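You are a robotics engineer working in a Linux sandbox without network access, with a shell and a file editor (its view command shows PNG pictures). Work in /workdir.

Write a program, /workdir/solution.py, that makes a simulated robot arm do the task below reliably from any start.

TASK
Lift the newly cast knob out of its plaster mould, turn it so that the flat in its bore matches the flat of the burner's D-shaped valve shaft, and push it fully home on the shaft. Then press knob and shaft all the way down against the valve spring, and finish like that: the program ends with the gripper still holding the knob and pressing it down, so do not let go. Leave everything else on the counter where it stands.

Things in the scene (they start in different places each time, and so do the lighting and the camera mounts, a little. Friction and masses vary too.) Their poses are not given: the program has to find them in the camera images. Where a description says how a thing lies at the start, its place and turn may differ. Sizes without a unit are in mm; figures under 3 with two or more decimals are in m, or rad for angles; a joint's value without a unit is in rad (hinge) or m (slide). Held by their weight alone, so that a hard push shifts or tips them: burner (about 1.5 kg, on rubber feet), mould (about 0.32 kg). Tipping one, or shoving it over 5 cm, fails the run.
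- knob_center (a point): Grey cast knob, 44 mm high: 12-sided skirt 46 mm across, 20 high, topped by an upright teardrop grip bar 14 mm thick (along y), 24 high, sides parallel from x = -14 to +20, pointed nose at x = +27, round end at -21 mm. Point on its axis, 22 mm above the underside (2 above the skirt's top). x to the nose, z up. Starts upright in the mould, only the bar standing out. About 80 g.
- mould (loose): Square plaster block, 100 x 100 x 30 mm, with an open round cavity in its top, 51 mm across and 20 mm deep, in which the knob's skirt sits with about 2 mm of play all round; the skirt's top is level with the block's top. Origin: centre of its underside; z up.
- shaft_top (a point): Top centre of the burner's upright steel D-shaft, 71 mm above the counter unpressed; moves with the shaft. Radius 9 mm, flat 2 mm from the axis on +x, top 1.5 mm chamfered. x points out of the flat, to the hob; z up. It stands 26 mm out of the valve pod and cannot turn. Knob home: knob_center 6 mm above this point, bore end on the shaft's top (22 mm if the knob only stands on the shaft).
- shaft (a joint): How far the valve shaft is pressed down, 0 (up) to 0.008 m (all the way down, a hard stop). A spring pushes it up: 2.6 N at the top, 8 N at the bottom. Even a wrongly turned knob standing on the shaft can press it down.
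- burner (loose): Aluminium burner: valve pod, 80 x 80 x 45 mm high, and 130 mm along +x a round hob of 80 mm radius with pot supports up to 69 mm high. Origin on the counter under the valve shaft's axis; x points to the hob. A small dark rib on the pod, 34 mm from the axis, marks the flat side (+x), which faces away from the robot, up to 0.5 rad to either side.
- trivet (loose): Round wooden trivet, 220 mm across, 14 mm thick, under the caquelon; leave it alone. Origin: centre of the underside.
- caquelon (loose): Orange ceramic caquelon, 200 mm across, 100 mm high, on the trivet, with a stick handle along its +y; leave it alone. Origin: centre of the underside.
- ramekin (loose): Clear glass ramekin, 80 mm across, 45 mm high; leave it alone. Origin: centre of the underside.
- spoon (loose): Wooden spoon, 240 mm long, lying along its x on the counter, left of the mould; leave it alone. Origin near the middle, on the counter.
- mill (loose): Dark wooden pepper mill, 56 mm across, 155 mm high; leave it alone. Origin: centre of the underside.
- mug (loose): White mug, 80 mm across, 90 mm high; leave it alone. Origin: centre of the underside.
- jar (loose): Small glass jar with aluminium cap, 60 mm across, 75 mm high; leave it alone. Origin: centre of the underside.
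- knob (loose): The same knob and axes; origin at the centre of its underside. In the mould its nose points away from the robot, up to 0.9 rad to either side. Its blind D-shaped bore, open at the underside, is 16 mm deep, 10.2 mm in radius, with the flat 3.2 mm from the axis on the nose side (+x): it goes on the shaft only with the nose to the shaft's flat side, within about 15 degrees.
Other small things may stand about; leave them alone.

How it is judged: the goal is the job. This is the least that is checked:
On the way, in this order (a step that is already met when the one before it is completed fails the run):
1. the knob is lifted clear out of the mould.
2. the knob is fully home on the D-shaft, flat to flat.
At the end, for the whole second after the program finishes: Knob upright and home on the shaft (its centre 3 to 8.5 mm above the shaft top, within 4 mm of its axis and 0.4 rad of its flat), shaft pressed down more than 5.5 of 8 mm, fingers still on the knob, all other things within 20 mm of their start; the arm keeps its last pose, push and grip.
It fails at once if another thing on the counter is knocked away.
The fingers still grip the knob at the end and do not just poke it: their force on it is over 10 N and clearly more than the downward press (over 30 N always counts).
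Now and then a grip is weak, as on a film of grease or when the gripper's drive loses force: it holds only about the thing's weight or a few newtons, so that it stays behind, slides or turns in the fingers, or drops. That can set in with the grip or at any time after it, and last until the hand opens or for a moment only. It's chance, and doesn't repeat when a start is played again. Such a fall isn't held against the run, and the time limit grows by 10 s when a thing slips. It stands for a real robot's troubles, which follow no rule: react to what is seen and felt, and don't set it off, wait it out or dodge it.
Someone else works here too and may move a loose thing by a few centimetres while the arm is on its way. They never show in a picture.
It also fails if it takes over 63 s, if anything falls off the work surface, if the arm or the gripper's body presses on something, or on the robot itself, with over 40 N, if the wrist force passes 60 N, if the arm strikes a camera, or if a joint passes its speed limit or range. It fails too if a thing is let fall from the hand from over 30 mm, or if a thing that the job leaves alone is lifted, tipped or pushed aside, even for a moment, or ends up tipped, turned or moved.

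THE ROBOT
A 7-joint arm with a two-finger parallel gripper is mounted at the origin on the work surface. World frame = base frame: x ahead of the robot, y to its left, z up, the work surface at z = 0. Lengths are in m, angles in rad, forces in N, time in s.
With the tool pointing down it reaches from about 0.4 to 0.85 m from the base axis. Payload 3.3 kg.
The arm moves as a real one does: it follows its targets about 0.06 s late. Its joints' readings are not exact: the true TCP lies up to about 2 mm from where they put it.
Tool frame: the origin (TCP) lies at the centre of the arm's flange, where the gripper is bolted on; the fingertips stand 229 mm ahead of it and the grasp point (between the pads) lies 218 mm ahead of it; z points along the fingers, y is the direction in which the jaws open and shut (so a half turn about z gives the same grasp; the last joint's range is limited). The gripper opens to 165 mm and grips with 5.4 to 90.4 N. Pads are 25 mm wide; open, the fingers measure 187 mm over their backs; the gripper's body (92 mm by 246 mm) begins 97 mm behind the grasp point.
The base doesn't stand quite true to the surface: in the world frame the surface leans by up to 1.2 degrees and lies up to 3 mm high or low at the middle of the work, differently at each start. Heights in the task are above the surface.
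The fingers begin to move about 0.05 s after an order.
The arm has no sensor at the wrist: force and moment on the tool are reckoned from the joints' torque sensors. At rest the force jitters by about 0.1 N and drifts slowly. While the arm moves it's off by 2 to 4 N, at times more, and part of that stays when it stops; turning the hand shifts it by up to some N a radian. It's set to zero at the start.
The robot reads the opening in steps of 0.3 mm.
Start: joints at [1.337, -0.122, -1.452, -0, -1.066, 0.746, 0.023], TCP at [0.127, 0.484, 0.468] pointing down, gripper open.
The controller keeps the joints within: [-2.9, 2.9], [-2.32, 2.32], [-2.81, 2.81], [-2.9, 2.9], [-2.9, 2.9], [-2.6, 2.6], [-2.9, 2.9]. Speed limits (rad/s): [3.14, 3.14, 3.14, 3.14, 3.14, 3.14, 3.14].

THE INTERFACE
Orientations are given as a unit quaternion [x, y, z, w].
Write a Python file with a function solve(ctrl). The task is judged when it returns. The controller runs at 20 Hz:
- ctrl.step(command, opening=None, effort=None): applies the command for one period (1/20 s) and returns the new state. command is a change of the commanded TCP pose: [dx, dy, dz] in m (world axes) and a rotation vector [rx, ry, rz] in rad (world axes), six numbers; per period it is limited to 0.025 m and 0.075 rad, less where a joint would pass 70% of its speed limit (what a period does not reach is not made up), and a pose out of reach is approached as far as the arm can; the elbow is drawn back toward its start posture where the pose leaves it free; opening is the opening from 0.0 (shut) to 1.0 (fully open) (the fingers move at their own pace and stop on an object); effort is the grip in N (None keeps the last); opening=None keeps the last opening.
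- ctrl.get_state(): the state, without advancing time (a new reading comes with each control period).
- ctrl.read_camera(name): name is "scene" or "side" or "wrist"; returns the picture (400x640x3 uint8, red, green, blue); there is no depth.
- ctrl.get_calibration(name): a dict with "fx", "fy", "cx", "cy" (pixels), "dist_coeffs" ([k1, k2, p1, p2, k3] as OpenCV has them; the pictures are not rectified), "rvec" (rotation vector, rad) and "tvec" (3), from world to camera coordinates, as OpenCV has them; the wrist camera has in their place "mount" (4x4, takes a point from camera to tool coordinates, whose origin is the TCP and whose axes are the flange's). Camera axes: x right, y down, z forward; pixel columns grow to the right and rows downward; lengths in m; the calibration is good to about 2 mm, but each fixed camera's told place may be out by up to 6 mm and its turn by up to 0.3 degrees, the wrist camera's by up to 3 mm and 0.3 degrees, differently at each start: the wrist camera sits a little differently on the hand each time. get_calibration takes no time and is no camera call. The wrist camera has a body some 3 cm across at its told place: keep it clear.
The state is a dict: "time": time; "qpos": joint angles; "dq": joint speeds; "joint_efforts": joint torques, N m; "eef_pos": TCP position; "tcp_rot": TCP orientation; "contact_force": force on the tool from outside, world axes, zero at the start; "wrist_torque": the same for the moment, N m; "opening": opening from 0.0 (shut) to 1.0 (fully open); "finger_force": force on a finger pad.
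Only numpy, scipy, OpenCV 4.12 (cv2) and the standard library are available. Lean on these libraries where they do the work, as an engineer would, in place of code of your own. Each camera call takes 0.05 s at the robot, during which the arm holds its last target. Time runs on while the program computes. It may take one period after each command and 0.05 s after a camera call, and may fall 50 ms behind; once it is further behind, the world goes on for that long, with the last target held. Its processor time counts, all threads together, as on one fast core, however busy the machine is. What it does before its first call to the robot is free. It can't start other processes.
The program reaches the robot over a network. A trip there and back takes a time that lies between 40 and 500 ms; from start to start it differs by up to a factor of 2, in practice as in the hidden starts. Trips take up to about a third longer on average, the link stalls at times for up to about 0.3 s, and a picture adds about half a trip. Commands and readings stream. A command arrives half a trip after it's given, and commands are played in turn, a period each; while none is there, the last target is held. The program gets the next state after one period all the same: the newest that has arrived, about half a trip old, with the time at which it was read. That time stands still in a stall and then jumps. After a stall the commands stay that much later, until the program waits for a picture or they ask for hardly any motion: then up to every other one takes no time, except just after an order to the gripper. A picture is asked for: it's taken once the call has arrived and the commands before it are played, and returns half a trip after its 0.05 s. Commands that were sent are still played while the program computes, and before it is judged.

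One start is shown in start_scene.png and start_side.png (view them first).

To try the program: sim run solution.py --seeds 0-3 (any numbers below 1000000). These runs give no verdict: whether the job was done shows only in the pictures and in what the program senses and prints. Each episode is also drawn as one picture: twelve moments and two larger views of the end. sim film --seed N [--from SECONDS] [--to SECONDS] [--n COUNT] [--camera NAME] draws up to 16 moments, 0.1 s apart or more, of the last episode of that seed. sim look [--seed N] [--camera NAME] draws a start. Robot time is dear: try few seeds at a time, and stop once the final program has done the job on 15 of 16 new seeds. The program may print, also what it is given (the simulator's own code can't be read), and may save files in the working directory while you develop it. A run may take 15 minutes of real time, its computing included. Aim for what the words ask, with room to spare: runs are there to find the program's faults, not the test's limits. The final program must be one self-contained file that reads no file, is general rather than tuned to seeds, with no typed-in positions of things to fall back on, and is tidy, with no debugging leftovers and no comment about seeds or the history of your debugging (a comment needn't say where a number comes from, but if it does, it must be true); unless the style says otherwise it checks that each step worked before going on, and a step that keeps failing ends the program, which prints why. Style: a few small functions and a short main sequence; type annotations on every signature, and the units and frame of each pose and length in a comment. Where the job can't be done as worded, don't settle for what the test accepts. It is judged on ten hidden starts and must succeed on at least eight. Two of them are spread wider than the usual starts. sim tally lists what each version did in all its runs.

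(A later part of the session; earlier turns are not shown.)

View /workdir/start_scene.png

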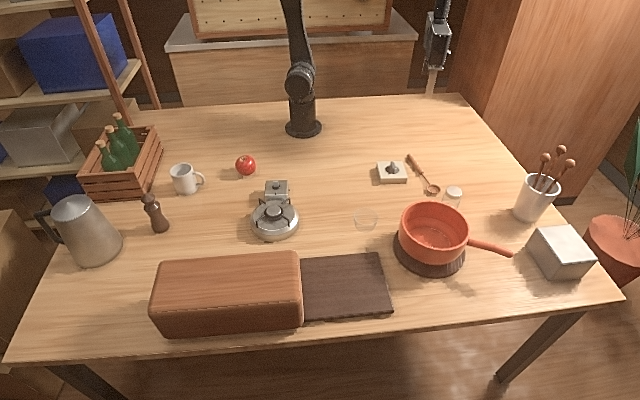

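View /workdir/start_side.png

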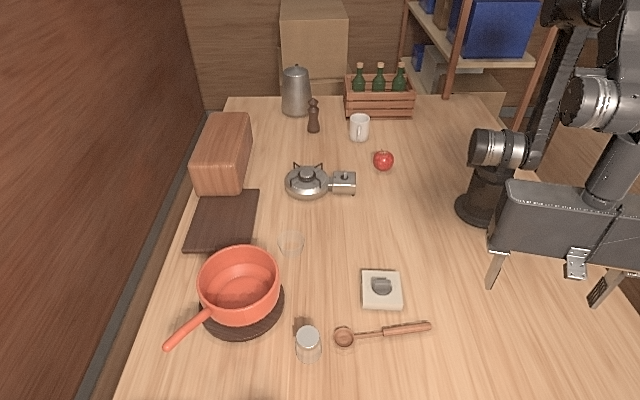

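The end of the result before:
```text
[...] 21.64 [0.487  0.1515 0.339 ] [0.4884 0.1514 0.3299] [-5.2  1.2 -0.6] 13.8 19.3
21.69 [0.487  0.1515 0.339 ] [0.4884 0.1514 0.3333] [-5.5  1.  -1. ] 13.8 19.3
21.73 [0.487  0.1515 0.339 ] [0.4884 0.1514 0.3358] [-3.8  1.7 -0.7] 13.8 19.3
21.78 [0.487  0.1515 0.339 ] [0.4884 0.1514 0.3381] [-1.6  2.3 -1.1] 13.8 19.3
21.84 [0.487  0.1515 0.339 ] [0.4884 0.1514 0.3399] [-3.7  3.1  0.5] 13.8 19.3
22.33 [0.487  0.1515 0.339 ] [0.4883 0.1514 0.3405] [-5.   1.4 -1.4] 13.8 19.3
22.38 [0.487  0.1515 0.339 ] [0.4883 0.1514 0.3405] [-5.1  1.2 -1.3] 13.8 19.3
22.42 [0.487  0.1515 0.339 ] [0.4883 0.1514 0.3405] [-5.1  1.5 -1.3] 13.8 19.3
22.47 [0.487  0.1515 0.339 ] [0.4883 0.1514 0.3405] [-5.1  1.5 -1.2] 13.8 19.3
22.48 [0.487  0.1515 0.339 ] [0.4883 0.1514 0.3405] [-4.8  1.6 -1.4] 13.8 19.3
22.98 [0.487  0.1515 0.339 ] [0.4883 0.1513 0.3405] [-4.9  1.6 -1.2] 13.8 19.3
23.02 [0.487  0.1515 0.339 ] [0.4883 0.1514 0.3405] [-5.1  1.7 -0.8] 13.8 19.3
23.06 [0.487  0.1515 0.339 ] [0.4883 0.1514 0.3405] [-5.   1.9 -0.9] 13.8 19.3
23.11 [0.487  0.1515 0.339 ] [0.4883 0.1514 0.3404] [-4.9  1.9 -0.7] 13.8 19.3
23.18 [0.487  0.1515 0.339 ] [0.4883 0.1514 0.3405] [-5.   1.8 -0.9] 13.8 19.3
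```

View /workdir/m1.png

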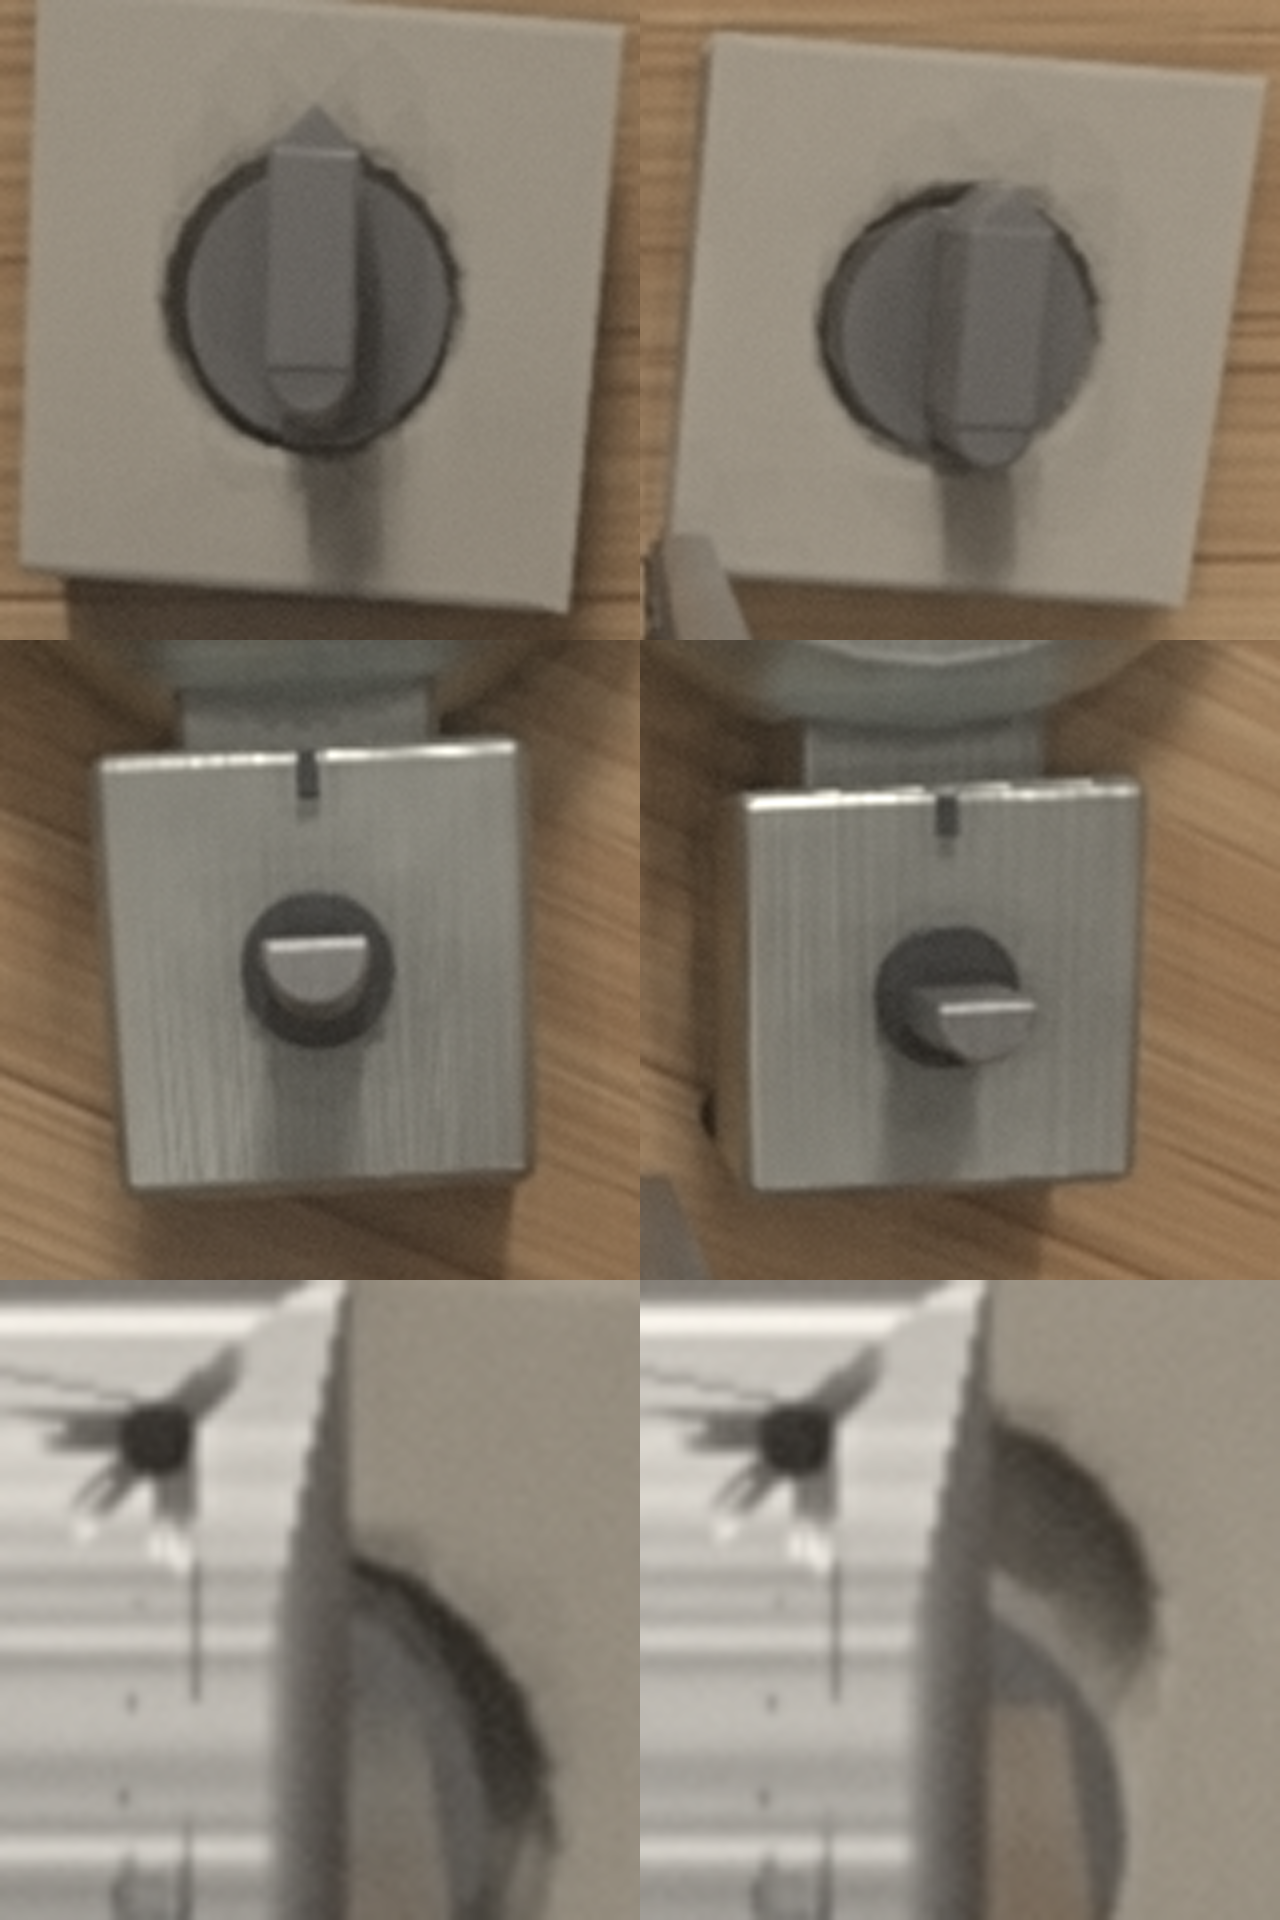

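```bash
cd /workdir; cat > t1.py <<'E'
import numpy as np,pickle,cv2
from scipy.spatial.transform import Rotation as Rot
I=[cv2.imread(f'pics/look_{i}.png').astype(np.float32) for i in range(1,13)]
def g(im):
    im=cv2.GaussianBlur(im,(0,0),.8)
    s=(im[...,2]-im[...,0])/(im.sum(2)+15)
    m=np.median(s[150:300,200:450]);print(m)
    return (np.clip(1-s/m,0,1)*255).astype(np.uint8)[100:350,130:520]
G=[g(i) for i in I]
cv2.imwrite('m1.png',np.vstack([np.hstack(G[4*k:4*k+4]) for k in range(3)]))
C,P,L=pickle.load(open('d/p1.pkl','rb'))
c=C['wrist'];K=np.array([[c['fx'],0,c['cx']],[0,c['fy'],c['cy']],[0,0,1]])
def rect(i,ctr,z,half=.06,res=.0002):
    s=P[i][2];T=np.eye(4);T[:3,:3]=Rot.from_quat(s['tcp_rot']).as_matrix();T[:3,3]=s['eef_pos'];T=np.linalg.inv(T@c['mount'])
    a=np.arange(-half,half,res);Y,X=np.meshgrid(-a,-a);p=np.stack([X+ctr[0],Y+ctr[1],X*0+z],-1).reshape(-1,3)
    uv=cv2.projectPoints(p,cv2.Rodrigues(T[:3,:3])[0],T[:3,3],K,c['dist_coeffs'])[0].reshape(len(a),len(a),2).astype(np.float32)
    return cv2.convertScaleAbs(cv2.remap(P[i][1][:,:,::-1],uv,None,cv2.INTER_CUBIC),alpha=1.5)
cv2.imwrite('m2.png',np.vstack([np.hstack([rect(1,(.487,.1515),.03),rect(2,(.487,.1515),.03)]),np.hstack([rect(5,(.477,-.115),.045),rect(6,(.477,-.115),.045)])]))
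E
python3 t1.py
```

View /workdir/m1.png

View /workdir/m2.png

```text
0.17465274
0.14655519
0.17818715
0.15426707
0.1694125
0.14840244
0.17494962
0.14993301
0.1608513
0.13664941
0.18023574
0.15392567
```

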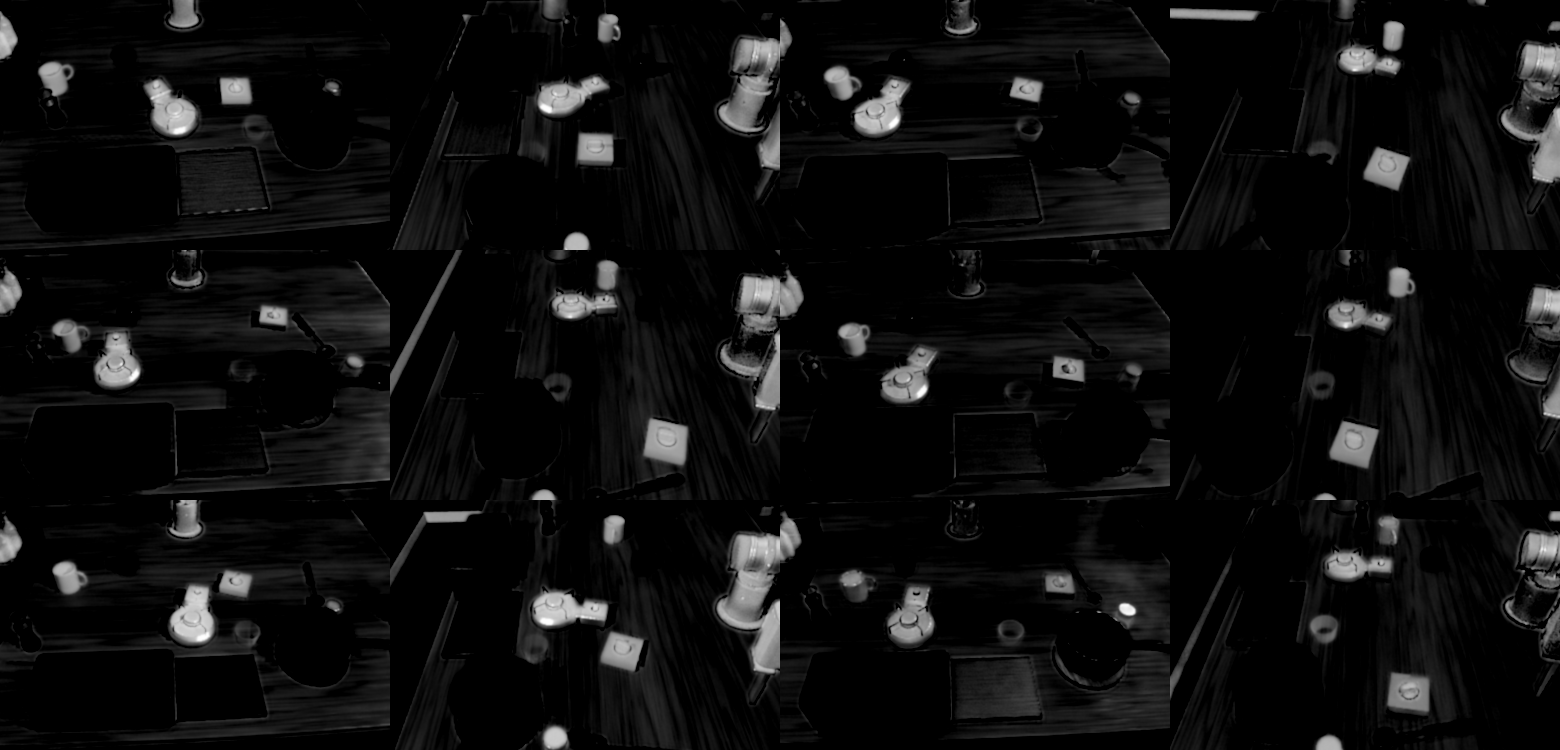

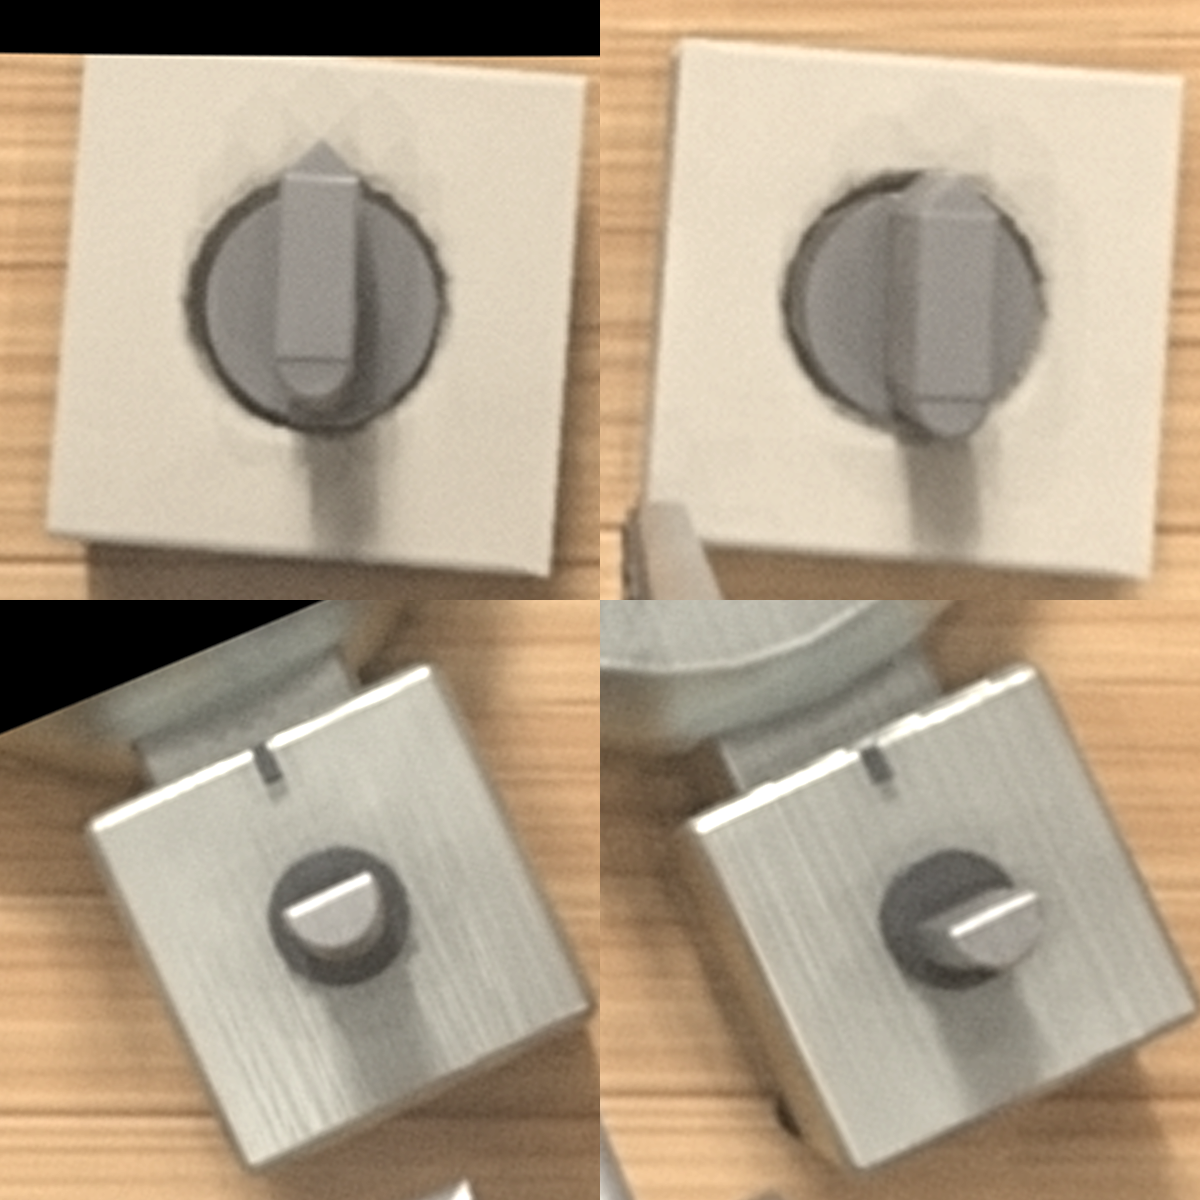

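```bash
cd /workdir; cat > vis.py <<'E'
from __future__ import annotations

from dataclasses import dataclass
from typing import Any, Callable

import cv2
import numpy as np
from scipy.optimize import minimize
from scipy.spatial.transform import Rotation

Array = np.ndarray

MOULD_TOP = 0.030
POD_TOP = 0.045
SKIRT_HEIGHT = 0.020
BAR_HEIGHT = 0.024


class StepFailed(Exception):
    """A step did not work; the message says why."""


@dataclass
class View:
    """An undistorted picture."""
    light: Array   # brightness, 1 on the counter
    grey: Array    # 0 on wood in any light, positive on grey things
    matrix: Array  # 3x4, world (m) to pixels
    tool: Array    # 4x4, tool to world (m) when it was taken


def make_view(image: Array, calibration: dict[str, Any], camera: Array, tool: Array) -> View:
    c = calibration
    k = np.array([[c["fx"], 0, c["cx"]], [0, c["fy"], c["cy"]], [0, 0, 1]])
    rgb = cv2.GaussianBlur(cv2.undistort(image.astype(np.float32), k, c["dist_coeffs"]), (0, 0), 0.7)
    counter = (rgb[:280:4, 40:600:4] if "mount" in c else rgb[150:300:4, 200:450:4]).reshape(-1, 3)
    wood = float(np.median(counter[:, 2] / (counter[:, 0] + 1)))
    rgb /= np.median(counter.mean(axis=1))
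    return View(rgb @ np.float32([1 / 3] * 3), rgb @ np.float32([-wood, 0, 1]) / (1 - wood), k @ np.linalg.inv(camera)[:3], tool)


def project(view: View, points: Array) -> Array:
    h = points @ view.matrix[:, :3].T + view.matrix[:, 3]
    return h[..., :2] / h[..., 2:]


def sample(image: Array, pixels: Array) -> Array:
    return cv2.remap(image, pixels.astype(np.float32), None, cv2.INTER_LINEAR, borderMode=cv2.BORDER_REPLICATE)


def eye(view: View) -> Array:
    return -np.linalg.solve(view.matrix[:, :3], view.matrix[:, 3])


def grid(centre: Array, half: float, cell: float) -> Array:
    a = np.arange(-round(half / cell), round(half / cell) + 1) * cell
    x, y = np.meshgrid(a, a, indexing="ij")
    return np.stack([x, y, 0 * x], axis=-1) + centre


def match(image: Array, template: Array) -> Array:
    pad = len(template) // 2
    padded = cv2.copyMakeBorder(image.astype(np.float32), pad, pad, pad, pad, cv2.BORDER_REPLICATE)
    return cv2.matchTemplate(padded, template.astype(np.float32), cv2.TM_CCOEFF_NORMED)


def greyness(view: View, points: Array) -> Array:
    pixels = project(view, points)
    return np.clip(sample(view.grey, pixels) / (sample(view.light, pixels) + 0.05), 0, 0.5)


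def survey(views: list[View]) -> tuple[Array, Array]:
    cell = 0.005
    points = grid(np.array([0.55, 0.0, 0.025]), 0.5, cell)
    maps = [greyness(v, points) for v in views]
    reach = np.linalg.norm(points[..., :2], axis=-1)
    allowed = (reach > 0.3) & (reach < 0.85) & (points[..., 0] > 0.25)
    x, y, _ = grid(np.zeros(3), 0.16, cell).transpose(2, 0, 1)
    yaws = np.arange(-1.0, 1.01, 0.125)
    both = np.minimum(*maps) + np.mean(maps, axis=0)
    scores = []
    for yaw in yaws:
        u, v = x * np.cos(yaw) + y * np.sin(yaw) + 0.09, y * np.cos(yaw) - x * np.sin(yaw)
        shape = (np.hypot(u - 0.13, v) < 0.08) | ((abs(u - 0.02) < 0.06) & (abs(v) < 0.04))
        scores.append(match(both, shape) * allowed)
    i, *at = np.unravel_index(np.argmax(scores), np.shape(scores))
    ahead = np.array([np.cos(yaws[i]), np.sin(yaws[i]), 0])
    burner = np.r_[(points[tuple(at)] - 0.09 * ahead)[:2], POD_TOP, yaws[i]]
    for along, radius in ((0, 0.08), (0.13, 0.12)):
        allowed &= np.linalg.norm((points - burner[:3] - along * ahead)[..., :2], axis=-1) > radius
    r = np.linalg.norm(grid(np.zeros(3), 0.08, cell), axis=-1)
    score = match(both, r < 0.056) * allowed * cv2.blur(both, (15, 15))
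    at = np.unravel_index(np.argmax(score), score.shape)
    print('survey', np.max(scores), score.max(), np.max(score*(np.linalg.norm(points-points[at],axis=-1)>.08)))
    return np.r_[points[at][:2], MOULD_TOP, 0.0], burner


def circle(radius: float, start: float = -np.pi, stop: float = np.pi, z: float = 0.0) -> Array:
    a = np.linspace(start, stop, max(8, round(radius * (stop - start) / 0.002)), endpoint=False)
    normal = np.c_[np.cos(a), np.sin(a), 0 * a]
    return np.stack([radius * normal + [0, 0, z], normal])


def segments(corners: list[tuple[float, float]], z: float = 0.0) -> Array:
    parts = []
    for a, b in zip(np.array(corners[:-1]), np.array(corners[1:])):
        length = np.linalg.norm(b - a)
        xy = np.linspace(a, b, round(length / 0.002) + 2)[1:-1]
        normal = np.array([b[1] - a[1], a[0] - b[0], 0]) / length
        parts.append(np.stack([np.c_[xy, np.full(len(xy), z)], np.tile(normal, (len(xy), 1))]))
    return np.concatenate(parts, axis=1)


def square(h: float) -> Array:
    return segments([(h, -h), (h, h), (-h, h), (-h, -h), (h, -h)])


MOULD = square(0.050)
POD = square(0.039)
COLLAR = circle(0.014)
SKIRT = np.concatenate([circle(0.023, 0.45, 2.7), circle(0.023, -2.7, -0.45)], axis=1)
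NOSE = segments([(0.020, -0.007), (0.027, 0), (0.020, 0.007)], BAR_HEIGHT)
BAR = np.concatenate([segments([(-0.014, -0.007), (0.020, -0.007)], BAR_HEIGHT),
                      segments([(0.020, 0.007), (-0.014, 0.007)], BAR_HEIGHT),
                      circle(0.007, np.pi / 2, 1.5 * np.pi, BAR_HEIGHT) - [[[0.014, 0, 0]], [[0, 0, 0]]]], axis=1)


def contrast(view: View, image: Array, outline: Array, poses: Array, gap: float = 0.0008) -> Array:
    poses = np.atleast_2d(poses)[:, None, :]
    c, s = np.cos(poses[..., 3]), np.sin(poses[..., 3])
    sides = []
    for x, y, z in ((outline[0] - gap * outline[1]).T, (outline[0] + gap * outline[1]).T):
        pixels = project(view, np.stack([c * x - s * y, s * x + c * y, z + 0 * c], axis=-1) + poses[..., :3])
        sides.append(sample(image, pixels))
    u, v = pixels[..., 0], pixels[..., 1]
    seen = (v > 2) & (v < 280) & (u > 2) & (u < 637) & ((v < 155) | (u > 340))
    return (sides[0] - sides[1]) * seen


def strength(steps: Array) -> Array:
    return np.arcsinh(steps / 0.05).sum(axis=-1)


def best_pose(score: Callable[[Array], Array], pose: Array, spans: list[float], counts: list[int]) -> Array:
    axes = [np.linspace(-s, s, n) if n > 1 else [0.0] for s, n in zip(spans, counts)]
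    poses = pose + np.stack(np.meshgrid(*axes), axis=-1).reshape(-1, 4)
    start = poses[np.argmax(score(poses))]
    basis = np.diag(np.array(spans) / counts)[np.array(spans) > 0]
    n = len(basis)
    result = minimize(lambda p: -score(start + p @ basis)[0], np.zeros(n), method="Nelder-Mead",
                      options={"initial_simplex": np.eye(n + 1, n, -1), "xatol": 0.03, "fatol": 1.0, "maxfev": 150})
    return start + result.x @ basis


def find_ring(view: View, guess: Array, inner: float, outer: float, extent: float) -> Array:
    cell = 0.001
    points = grid(guess[:3], 0.10, cell)
    pixels = project(view, points)
    r = np.linalg.norm(grid(np.zeros(3), extent, cell), axis=-1)
    grey = greyness(view, points)
    u, v = pixels[..., 0], pixels[..., 1]
    seen = (v > 2) & (v < 280) & (u > 2) & (u < 637) & ((v < 165) | (u > 340))
    score = match(sample(view.light, pixels), 1.0 * ((r < inner) | (r > outer))) * cv2.blur(grey, r.shape) * 2 * seen
    at = np.unravel_index(np.argmax(score), score.shape)
    print('ring', score.max(), np.max(score*(np.linalg.norm(points-points[at],axis=-1)>.02)))
    return np.r_[points[at], guess[3]]


def fit_mould(view: View, guess: Array) -> Array:
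    pose = find_ring(view, guess, 0.0, 0.0255, 0.036)
    pose = best_pose(lambda p: strength(contrast(view, view.grey, MOULD, p, 0.002)), pose, [0, 0, 0, 0.8], [1, 1, 1, 41])
    pose = best_pose(lambda p: strength(contrast(view, view.grey, MOULD, p)), pose, [.002, .002, .012, .02], [3, 3, 5, 3])
    print('mould', pose, np.mean(contrast(view, view.grey, MOULD, pose, .0015) > .1))
    return pose


def fit_knob(view: View, guess: Array) -> Array:
    def score(p: Array) -> Array:
        return (strength(contrast(view, view.light, SKIRT, p)) + strength(abs(contrast(view, view.light, BAR, p)))
                + strength(abs(contrast(view, view.light, NOSE, p))))
    pose = best_pose(lambda p: strength(contrast(view, view.light, SKIRT, p)), guess*[1,1,1,0], [.002, .002, 0, 0], [5, 5, 1, 1])
    pose = best_pose(score, pose, [0.001, 0.001, 0, 1.6], [3, 3, 1, 65])
    print('knob', pose, (pose-guess)[:2]*1e3, score(pose))
    return pose


def fit_pod(view: View, guess: Array) -> Array:
    pose = find_ring(view, guess, 0.009, 0.014, 0.026)
    pose = best_pose(lambda p: -strength(contrast(view, view.light, COLLAR, p)), pose, [.002, .002, .012, 0], [5, 5, 3, 1])
    box = best_pose(lambda p: strength(contrast(view, view.grey, POD, p, 0.0015)), pose, [.001, .001, .006, .5], [1, 1, 1, 26])
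    print('pod', pose, box, np.mean(contrast(view, view.light, COLLAR, pose, .0015) < -.05), np.mean(contrast(view, view.grey, POD, box, .002) > .1))
    return np.r_[pose[:3], box[3]]
E
cat > t2.py <<'E'
from vis import *
import pickle,time
np.set_printoptions(precision=4,suppress=True,linewidth=160)
def tool(s):
    T=np.eye(4);T[:3,:3]=Rotation.from_quat(s['tcp_rot']).as_matrix();T[:3,3]=s['eef_pos'];return T
def mk(C,n,im,s):
    c=C[n];T=tool(s)
    if n=='wrist': cam=T@c['mount']
    else:
        cam=np.eye(4);cam[:3,:3]=cv2.Rodrigues(c['rvec'])[0];cam[:3,3]=c['tvec'];cam=np.linalg.inv(cam)
    return make_view(im,c,cam,T)
if __name__=='__main__':
    C,I,s=pickle.load(open('d/p0.pkl','rb'))
    t=time.process_time();m,b=survey([mk(C,n,I[n],s) for n in('scene','side')]);print(m,b,time.process_time()-t)
    C,P,L=pickle.load(open('d/p1.pkl','rb'))
    for i in (0,1,2):
        t=time.process_time();v=mk(C,*P[i]);p=fit_mould(v,m);fit_knob(v,p);print(time.process_time()-t)
    for i in (4,5,6,7):
        t=time.process_time();v=mk(C,*P[i]);p=fit_pod(v,b);print(time.process_time()-t)
E
python3 t2.py
```

```text
survey 0.92760366 0.8740674 0.50604475
[0.49 0.15 0.03 0.  ] [ 0.481  -0.1281  0.045   0.5   ] 0.06265308000000003
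ring 0.8213991 0.30722117
mould [ 0.4855  0.1496  0.0312 -0.0753] 1.0
knob [ 0.4858  0.1492  0.0312 -0.0462] [ 0.3602 -0.4308] [154.0646]
0.04761335999999994
ring 0.81574214 0.3115002
mould [ 0.486   0.148   0.032  -0.0789] 0.735
knob [ 0.4859  0.1474  0.032  -0.0426] [-0.11   -0.6219] [192.6743]
0.04326145999999986
ring 0.83632416 0.33378497
mould [ 0.4858  0.1485  0.0313 -0.0688] 0.87
knob [ 0.4869  0.1485  0.0313 -0.0363] [ 1.1249 -0.0751] [128.263]
0.041415240000000075
ring 0.7241938 0.21176505
pod [ 0.4735 -0.123   0.0455  0.5   ] [ 0.4748 -0.1225  0.0365  0.4356] 1.0 0.9935897435897436
0.025372170000000027
ring 0.7118852 0.16952369
pod [ 0.4735 -0.1229  0.0476  0.5   ] [ 0.4747 -0.1222  0.0383  0.4409] 1.0 0.9935897435897436
0.024221620000000055
ring 0.5684424 0.32832688
pod [ 0.4728 -0.1238  0.0494  0.5   ] [ 0.4739 -0.1251  0.0413  0.4433] 0.7727272727272727 0.9935897435897436
0.028724440000000184
ring 0.6850593 0.2052186
pod [ 0.4734 -0.1223  0.0465  0.5   ] [ 0.4743 -0.1216  0.0377  0.4364] 0.9090909090909091 0.7371794871794872
0.02603880000000003
```

```bash
cd /workdir; cat > ctl.py <<'E'


FINGER_LENGTH = 0.229
MAX_OPENING = 0.165
GRIP = 60.0
OPEN = 0.044


def turn(yaw: float) -> Array:
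    return Rotation.from_rotvec([0, 0, yaw]).as_matrix()


class Robot:
    def __init__(self, ctrl: Any) -> None:
        self.ctrl = ctrl
        self.calibration = {n: ctrl.get_calibration(n) for n in ("scene", "side", "wrist")}
        self.mount = np.array(self.calibration["wrist"]["mount"], float)
        self.state = ctrl.get_state()
        self.target = self.tool()

    def tool(self) -> Array:
        pose = np.eye(4)
        pose[:3, :3] = Rotation.from_quat(self.state["tcp_rot"]).as_matrix()
        pose[:3, 3] = self.state["eef_pos"]
        return pose

    def tip(self) -> Array:
        return (self.tool() @ [0, 0, FINGER_LENGTH, 1])[:3]

    def shift(self, delta: Array, speed: float = 0.35, spin: Array = np.zeros(3)) -> None:
        length = np.linalg.norm(delta)
        seconds = max(1.5 * length / speed, 1.5 * np.linalg.norm(spin) / 1.3, np.sqrt(4 * length), 0.05)
        u = np.linspace(0, 1, int(np.ceil(20 * seconds)) + 1)
        for share in np.diff(3 * u**2 - 2 * u**3):
            self.state = self.ctrl.step(np.r_[delta, spin] * share)
        self.target[:3, 3] += delta
        self.target[:3, :3] = Rotation.from_rotvec(spin).as_matrix() @ self.target[:3, :3]

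    def move(self, tip: Array, yaw: float, speed: float = 0.35) -> None:
        rotation = turn(yaw) @ np.diag([-1.0, 1.0, -1.0])
        spin = Rotation.from_matrix(rotation @ self.target[:3, :3].T).as_rotvec()
        self.shift(tip + [0, 0, FINGER_LENGTH] - self.target[:3, 3], speed, spin)

    def hold(self, periods: int, **gripper: float) -> None:
        for _ in range(periods):
            self.state = self.ctrl.step(np.zeros(6), **gripper)

    def settle(self, name: str = "wrist", periods: int = 4) -> Array:
        self.hold(periods)
        image = self.ctrl.read_camera(name)
        self.state = self.ctrl.get_state()
        return image

    def look(self, name: str = "wrist", periods: int = 4) -> View:
        image = self.settle(name, periods)
        self.target = self.tool()
        c = self.calibration[name]
        camera = self.target @ self.mount
        if name != "wrist":
            camera = np.linalg.inv(np.r_[np.c_[cv2.Rodrigues(c["rvec"])[0], c["tvec"]], [[0, 0, 0, 1]]])
        return make_view(image, c, camera, self.tool())

    def inspect(self, pose: Array, yaw: float, offset: tuple[float, float] = (-0.097, 0.014)) -> View:
        self.move(pose[:3] + turn(yaw) @ [*offset, 0.075], yaw)
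        return self.look()


def solve(ctrl: Any) -> None:
    r = Robot(ctrl)
    mould, burner = survey([r.look(n, 0) for n in ("scene", "side")])
    print(mould, burner, r.mount[:3,3])
    r.hold(1, opening=OPEN / MAX_OPENING, effort=GRIP)
    v1 = r.inspect(mould, 1.0); m1 = fit_mould(v1, mould); k1 = fit_knob(v1, m1)
    v2 = r.inspect(m1, -0.4); m2 = fit_mould(v2, m1); k2 = fit_knob(v2, m2)
    R1, R2 = v1.tool[:2, :2], v2.tool[:2, :2]
    e = np.linalg.solve(R1 - R2, (m2 - m1)[:2])
    print('e', e, np.linalg.solve(R1 - R2, (k2 - k1)[:2]))
    r.mount[:2, 3] += e
    k1[:2] += R1 @ e; k2[:2] += R2 @ e
    k = (k1 + k2) / 2
    r.move(k[:3] + [0, 0, 0.036], k[3]); r.look()
    r.move(k[:3] + [0, 0, 0.005], k[3], 0.1); r.settle()
    print('at knob', r.tip() - k[:3], r.state['contact_force'])
    r.hold(6, opening=0.0); r.look()
    print('grip', r.state['finger_force'], r.state['opening'] * 165, r.state['contact_force'])
    h = r.tip()[2] - k[2] + SKIRT_HEIGHT
    r.move(k[:3] + [0, 0, 0.09], k[3], 0.2); r.look()
    print('lift', r.state['finger_force'], r.state['opening'] * 165, r.state['contact_force'])
    v1 = r.inspect(burner, burner[3], (-0.07, 0.09)); b1 = fit_pod(v1, burner)
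    v2 = r.inspect(b1, b1[3]); b2 = fit_pod(v2, b1)
    d1, d2 = b1[:3] - eye(v1), b2[:3] - eye(v2)
    t = np.linalg.lstsq(np.c_[d1, -d2], b2[:3] - b1[:3], rcond=None)[0]
    b = b2[:3] + t[1] * d2
    print('tri', b, b1[:3] + t[0] * d1 - b)
    top = b + [0, 0, 0.026 + h]
    r.move(top + [0, 0, 0.008], b2[3]); r.look()
    f0 = r.state['contact_force']
    for d in (-2, 3, 6, 9, 13, 17, 20, 22, 23, 24, 25, 26, 27, 28, 29):
        r.move(top - [0, 0, d / 1e3], b2[3], 0.05); r.settle(periods=3)
        f = r.state['contact_force'] - f0
        print(d, round(r.state['time'], 1), (r.tip() - top) * 1e3, f.round(1), r.state['wrist_torque'].round(2), round(r.state['finger_force'],1))
        if f[2] > 22 or np.hypot(*f[:2]) > 15: break
E
cat > rec.py <<'E'


_solve = solve
def solve(ctrl):
    import pickle, time
    np.set_printoptions(precision=4,suppress=True,linewidth=160)
    pics=[];log=[]
    class W:
        def get_state(s): return ctrl.get_state()
        def get_calibration(s,n): return ctrl.get_calibration(n)
        def step(s,c,**k):
            st=ctrl.step(c,**k);log.append((np.array(c),k,st));return st
        def read_camera(s,n):
            im=ctrl.read_camera(n);pics.append((n,im,ctrl.get_state()));return im
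    C={n:ctrl.get_calibration(n) for n in ('scene','side','wrist')}
    try: _solve(W())
    finally:
        name='d/r_%d.pkl'%(C['wrist']['fx']*1000);print(name)
        pickle.dump((C,pics,log),open(name,'wb'))
E
cat vis.py ctl.py rec.py > dev.py; sim run dev.py --seeds 1-2
```

```text
seed 1: ran (24.6 s)
  peaks (forces smoothed over 0.04 s; joint_speed as a share of its limit): {'wrist_N': 24.87, 'joint_speed': 0.49}
  printed:
    survey 0.92760366 0.8740674 0.50604475
    [0.49 0.15 0.03 0.  ] [ 0.481  -0.1281  0.045   0.5   ] [-0.0714 -0.0136  0.0195]
    ring 0.8273705 0.3128703
    mould [ 0.4856  0.1481  0.0309 -0.0741] 0.815
    knob [ 0.4858  0.1474  0.0309 -0.0433] [ 0.211  -0.7067] [180.5805]
    ring 0.82204694 0.2908527
    mould [ 0.486   0.1485  0.0314 -0.0739] 0.84
    knob [ 0.4866  0.148   0.0314 -0.0312] [ 0.5085 -0.5683] [182.5693]
    e [-0.0002 -0.0004] [-0.0003 -0.0007]
    at knob [0.0002 0.0007 0.005 ] [-2.9862  0.8307  2.1131]
    grip 59.99208748340607 13.797930283224401 [-4.2961  1.2935  2.9182]
    lift 59.99059796333313 13.797930283224401 [-3.5123  1.7228 -0.4428]
    ring 0.5756329 0.2274362
    pod [ 0.4737 -0.1228  0.047   0.5   ] [ 0.4749 -0.1232  0.0405  0.4441] 0.8409090909090909 0.9935897435897436
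    ring 0.717079 0.1767645
    pod [ 0.4739 -0.1236  0.0475  0.4441] [ 0.475  -0.1232  0.0382  0.4423] 1.0 0.9935897435897436
    tri [ 0.4742 -0.1235  0.0442] [-0.0002 -0.     -0.    ]
    -2 15.4 [ 0.9046 -0.0789  3.0908] [ 0.7 -1.6  0.5] [ 0.01  0.05 -0.04] 60.0
    3 16.2 [ 0.7436  0.6177 -2.7051] [-1.7 -2.6  1.7] [-0.03  0.22  0.02] 60.0
    6 16.9 [ 0.8806  0.5954 -5.631 ] [-1.7 -0.9  2.1] [ 0.02  0.25 -0.13] 60.0
    9 17.6 [ 0.7292  0.6333 -8.7948] [ 0.2 -1.5  0.5] [ 0.01  0.06 -0.04] 60.0
    13 18.3 [  0.8606   0.6282 -12.7181] [-0.2 -2.   1.2] [-0.02  0.13 -0.01] 60.0
    17 19.1 [  1.1538   0.5258 -16.2867] [-0.2 -2.7  3.9] [0.   0.15 0.06] 60.0
    20 19.9 [  1.0527   0.5662 -19.4539] [-1.  -2.5  6.5] [-0.03  0.22  0.02] 60.0
    22 20.5 [  1.0463   0.5339 -21.2258] [-1.4 -2.7  6.7] [-0.02  0.24  0.05] 60.0
    23 21.2 [  1.0591   0.5199 -21.3674] [-2.3 -2.5 11.9] [0.03 0.5  0.05] 60.0
    24 21.8 [  1.0964   0.5029 -21.4407] [-3.3 -1.8 16.7] [0.1  0.79 0.  ] 60.0
    25 22.5 [  1.1111   0.5128 -21.5604] [-3.9 -1.7 21.2] [0.17 1.07 0.04] 60.0
    26 23.2 [  1.1444   0.4685 -21.6339] [-4.8 -1.  26.3] [ 0.22  1.38 -0.03] 60.0
    d/r_345788.pkl
seed 2: ran (25.12 s, 0.05 s of it while the program computed)
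  peaks (forces smoothed over 0.04 s; joint_speed as a share of its limit): {'wrist_N': 5.46, 'joint_speed': 0.48}; upsets: ['burner was moved 19 mm at 11.2 s']
  printed:
    survey 0.83882684 0.85626835 0.62490815
    [0.45  0.215 0.03  0.   ] [ 0.4313 -0.242   0.045  -0.375 ] [-0.0714 -0.0136  0.0195]
    ring 0.7502209 0.39357832
    mould [ 0.4542  0.2077  0.0321 -0.3617] 0.84
    knob [ 0.4542  0.2082  0.0321 -0.73  ] [-0.0427  0.5302] [225.6842]
    ring 0.7659935 0.3885792
    mould [ 0.4514  0.2084  0.0341 -0.3594] 0.825
    knob [ 0.4518  0.209   0.0341 -0.7108] [0.4572 0.542 ] [217.6347]
    e [-0.0012  0.0019] [-0.0011  0.0016]
    at knob [ 0.0003 -0.0009  0.0051] [-2.7227 -0.1055 -0.7486]
    grip 59.94254171848297 13.797930283224401 [-3.2309 -0.7633  0.1032]
    lift 59.938403964042664 13.797930283224401 [-2.8309 -0.7    -1.0162]
    ring 0.65362847 0.26345825
    pod [ 0.4494 -0.255   0.0446 -0.375 ] [ 0.4502 -0.256   0.035  -0.4151] 0.8863636363636364 0.9807692307692307
    ring 0.8160794 0.274745
    pod [ 0.4502 -0.2546  0.0373 -0.4151] [ 0.4508 -0.2541  0.0345 -0.4167] 1.0 0.9871794871794872
    tri [ 0.4495 -0.2542  0.0471] [ 0. -0.  0.]
    -2 14.9 [ 0.6836 -1.383   3.4301] [-1.5 -1.5  0.5] [ 0.1  -0.11  0.08] 59.9
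    3 15.6 [ 0.6729 -1.104  -1.5389] [-1.2  0.9  2.3] [ 0.12 -0.13  0.14] 59.9
    6 16.2 [ 0.7557 -1.0288 -5.1459] [-1.8 -0.5  3.5] [ 0.25 -0.16  0.13] 59.9
    9 16.8 [ 0.6632 -0.982  -8.1858] [-1.6 -1.1  0.8] [ 0.07 -0.07  0.1 ] 59.9
    13 17.6 [  0.6858  -0.9814 -12.2192] [-1.6 -0.7  0.2] [ 0.04 -0.05  0.1 ] 59.9
    17 18.2 [  0.6779  -0.9956 -16.1932] [-0.6 -0.4  2. ] [ 0.15 -0.07  0.04] 59.9
    20 18.9 [  0.7484  -1.0136 -19.1043] [-1.  -0.3  0.7] [ 0.05 -0.05  0.07] 59.9
    22 19.6 [  0.7295  -1.0328 -21.0974] [-0.5 -0.6  0.1] [0.02 0.01 0.03] 59.9
    23 20.1 [  0.8921  -1.1103 -21.7983] [-0.9 -0.1  1.5] [0.02 0.12 0.07] 59.9
    24 20.8 [  0.857   -1.0945 -22.9795] [-0.9 -0.5  2.2] [0.08 0.09 0.04] 59.9
    25 21.3 [  0.8698  -1.0706 -24.0114] [-1.   0.6  3.6] [0.08 0.04 0.08] 59.9
    26 21.9 [  0.8821  -1.0601 -24.9823] [-0.9 -0.2  5. ] [ 0.24 -0.04  0.05] 59.9
    27 22.5 [  0.8546  -1.0756 -25.9862] [-0.7  0.1  6.6] [ 0.29 -0.07  0.05] 59.9
    28 23.1 [  0.8669  -1.0378 -27.0093] [-0.4  0.8  7.2] [ 0.31 -0.09  0.07] 59.9
    29 23.7 [  0.8791  -1.0657 -27.9531] [-1.4 -0.5  8.8] [ 0.44 -0.16  0.07] 60.0
    d/r_345788.pkl
seed 1 drawn, picture: /workdir/pics/film_4_1.png
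seed 2 drawn, picture: /workdir/pics/film_4_2.png
2 run
```

```bash
cd /workdir; python3 -c "
import pickle,cv2,numpy as np
C,P,L=pickle.load(open('d/r_345788.pkl','rb'))
I=[p[1][:,:,::-1] for p in P]
def z(i,x=290,y=190,w=80,k=4): return cv2.resize(I[i][y:y+w,x:x+w],None,fx=k,fy=k,interpolation=cv2.INTER_CUBIC)
cv2.imwrite('m1.png',np.vstack([np.hstack([I[2],I[3]]),np.hstack([I[4],I[8]]),np.hstack([I[9],I[10]]),np.hstack([z(6),z(7),z(8),z(9)]),np.hstack([z(10),z(13),z(17),z(-1)])]))
"
```

View /workdir/m1.png

View /workdir/pics/film_4_2.png

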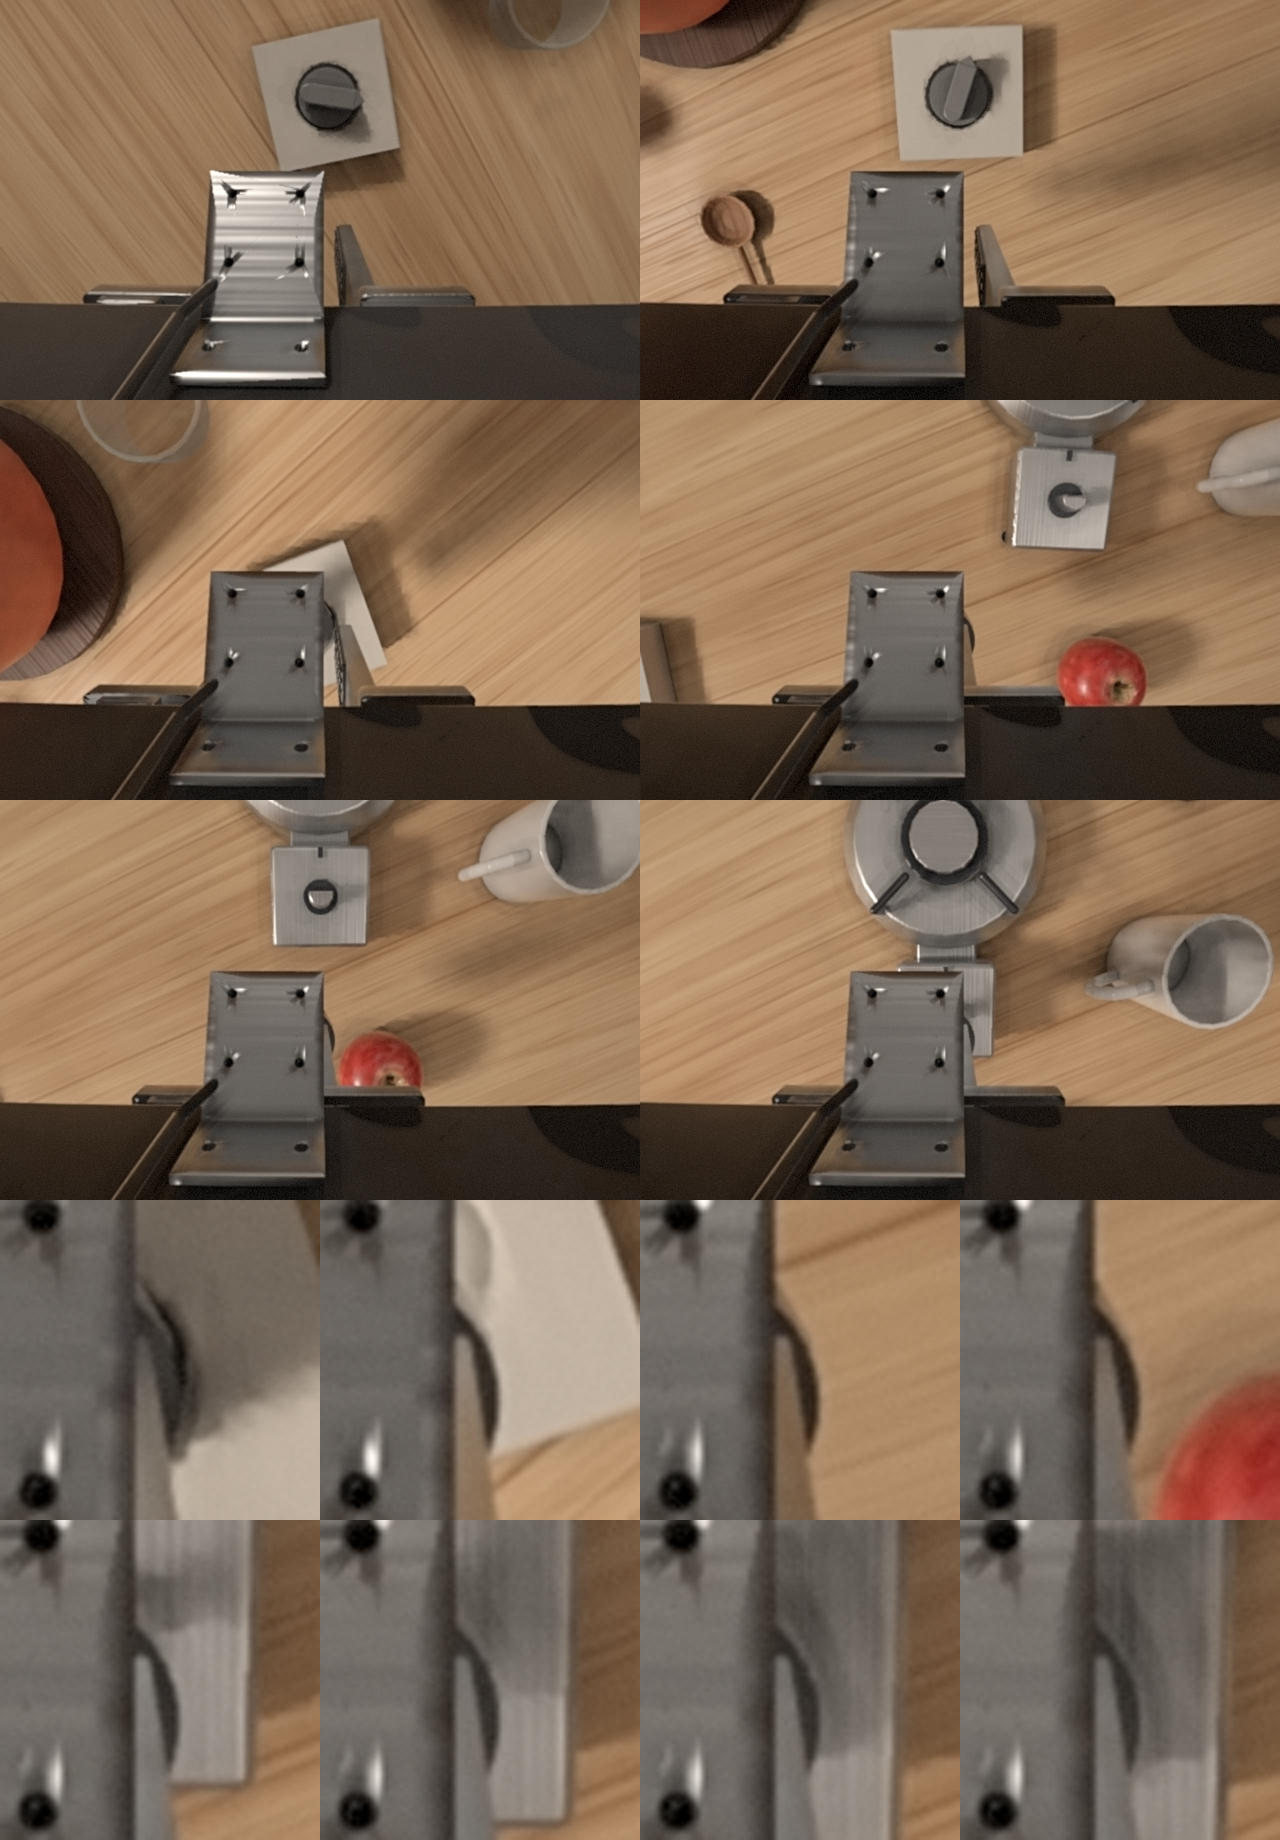

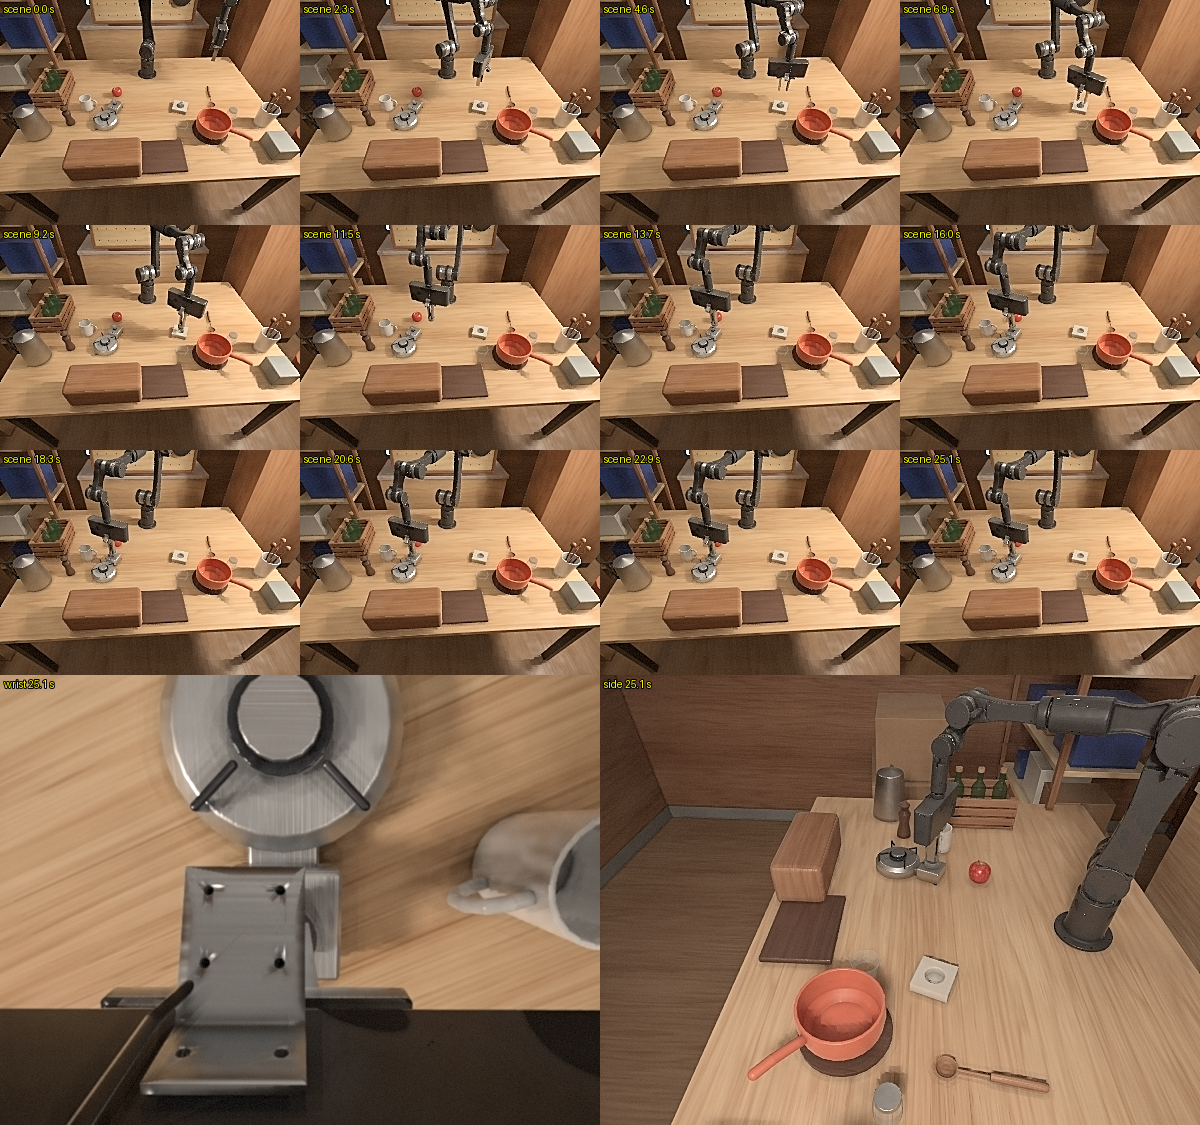

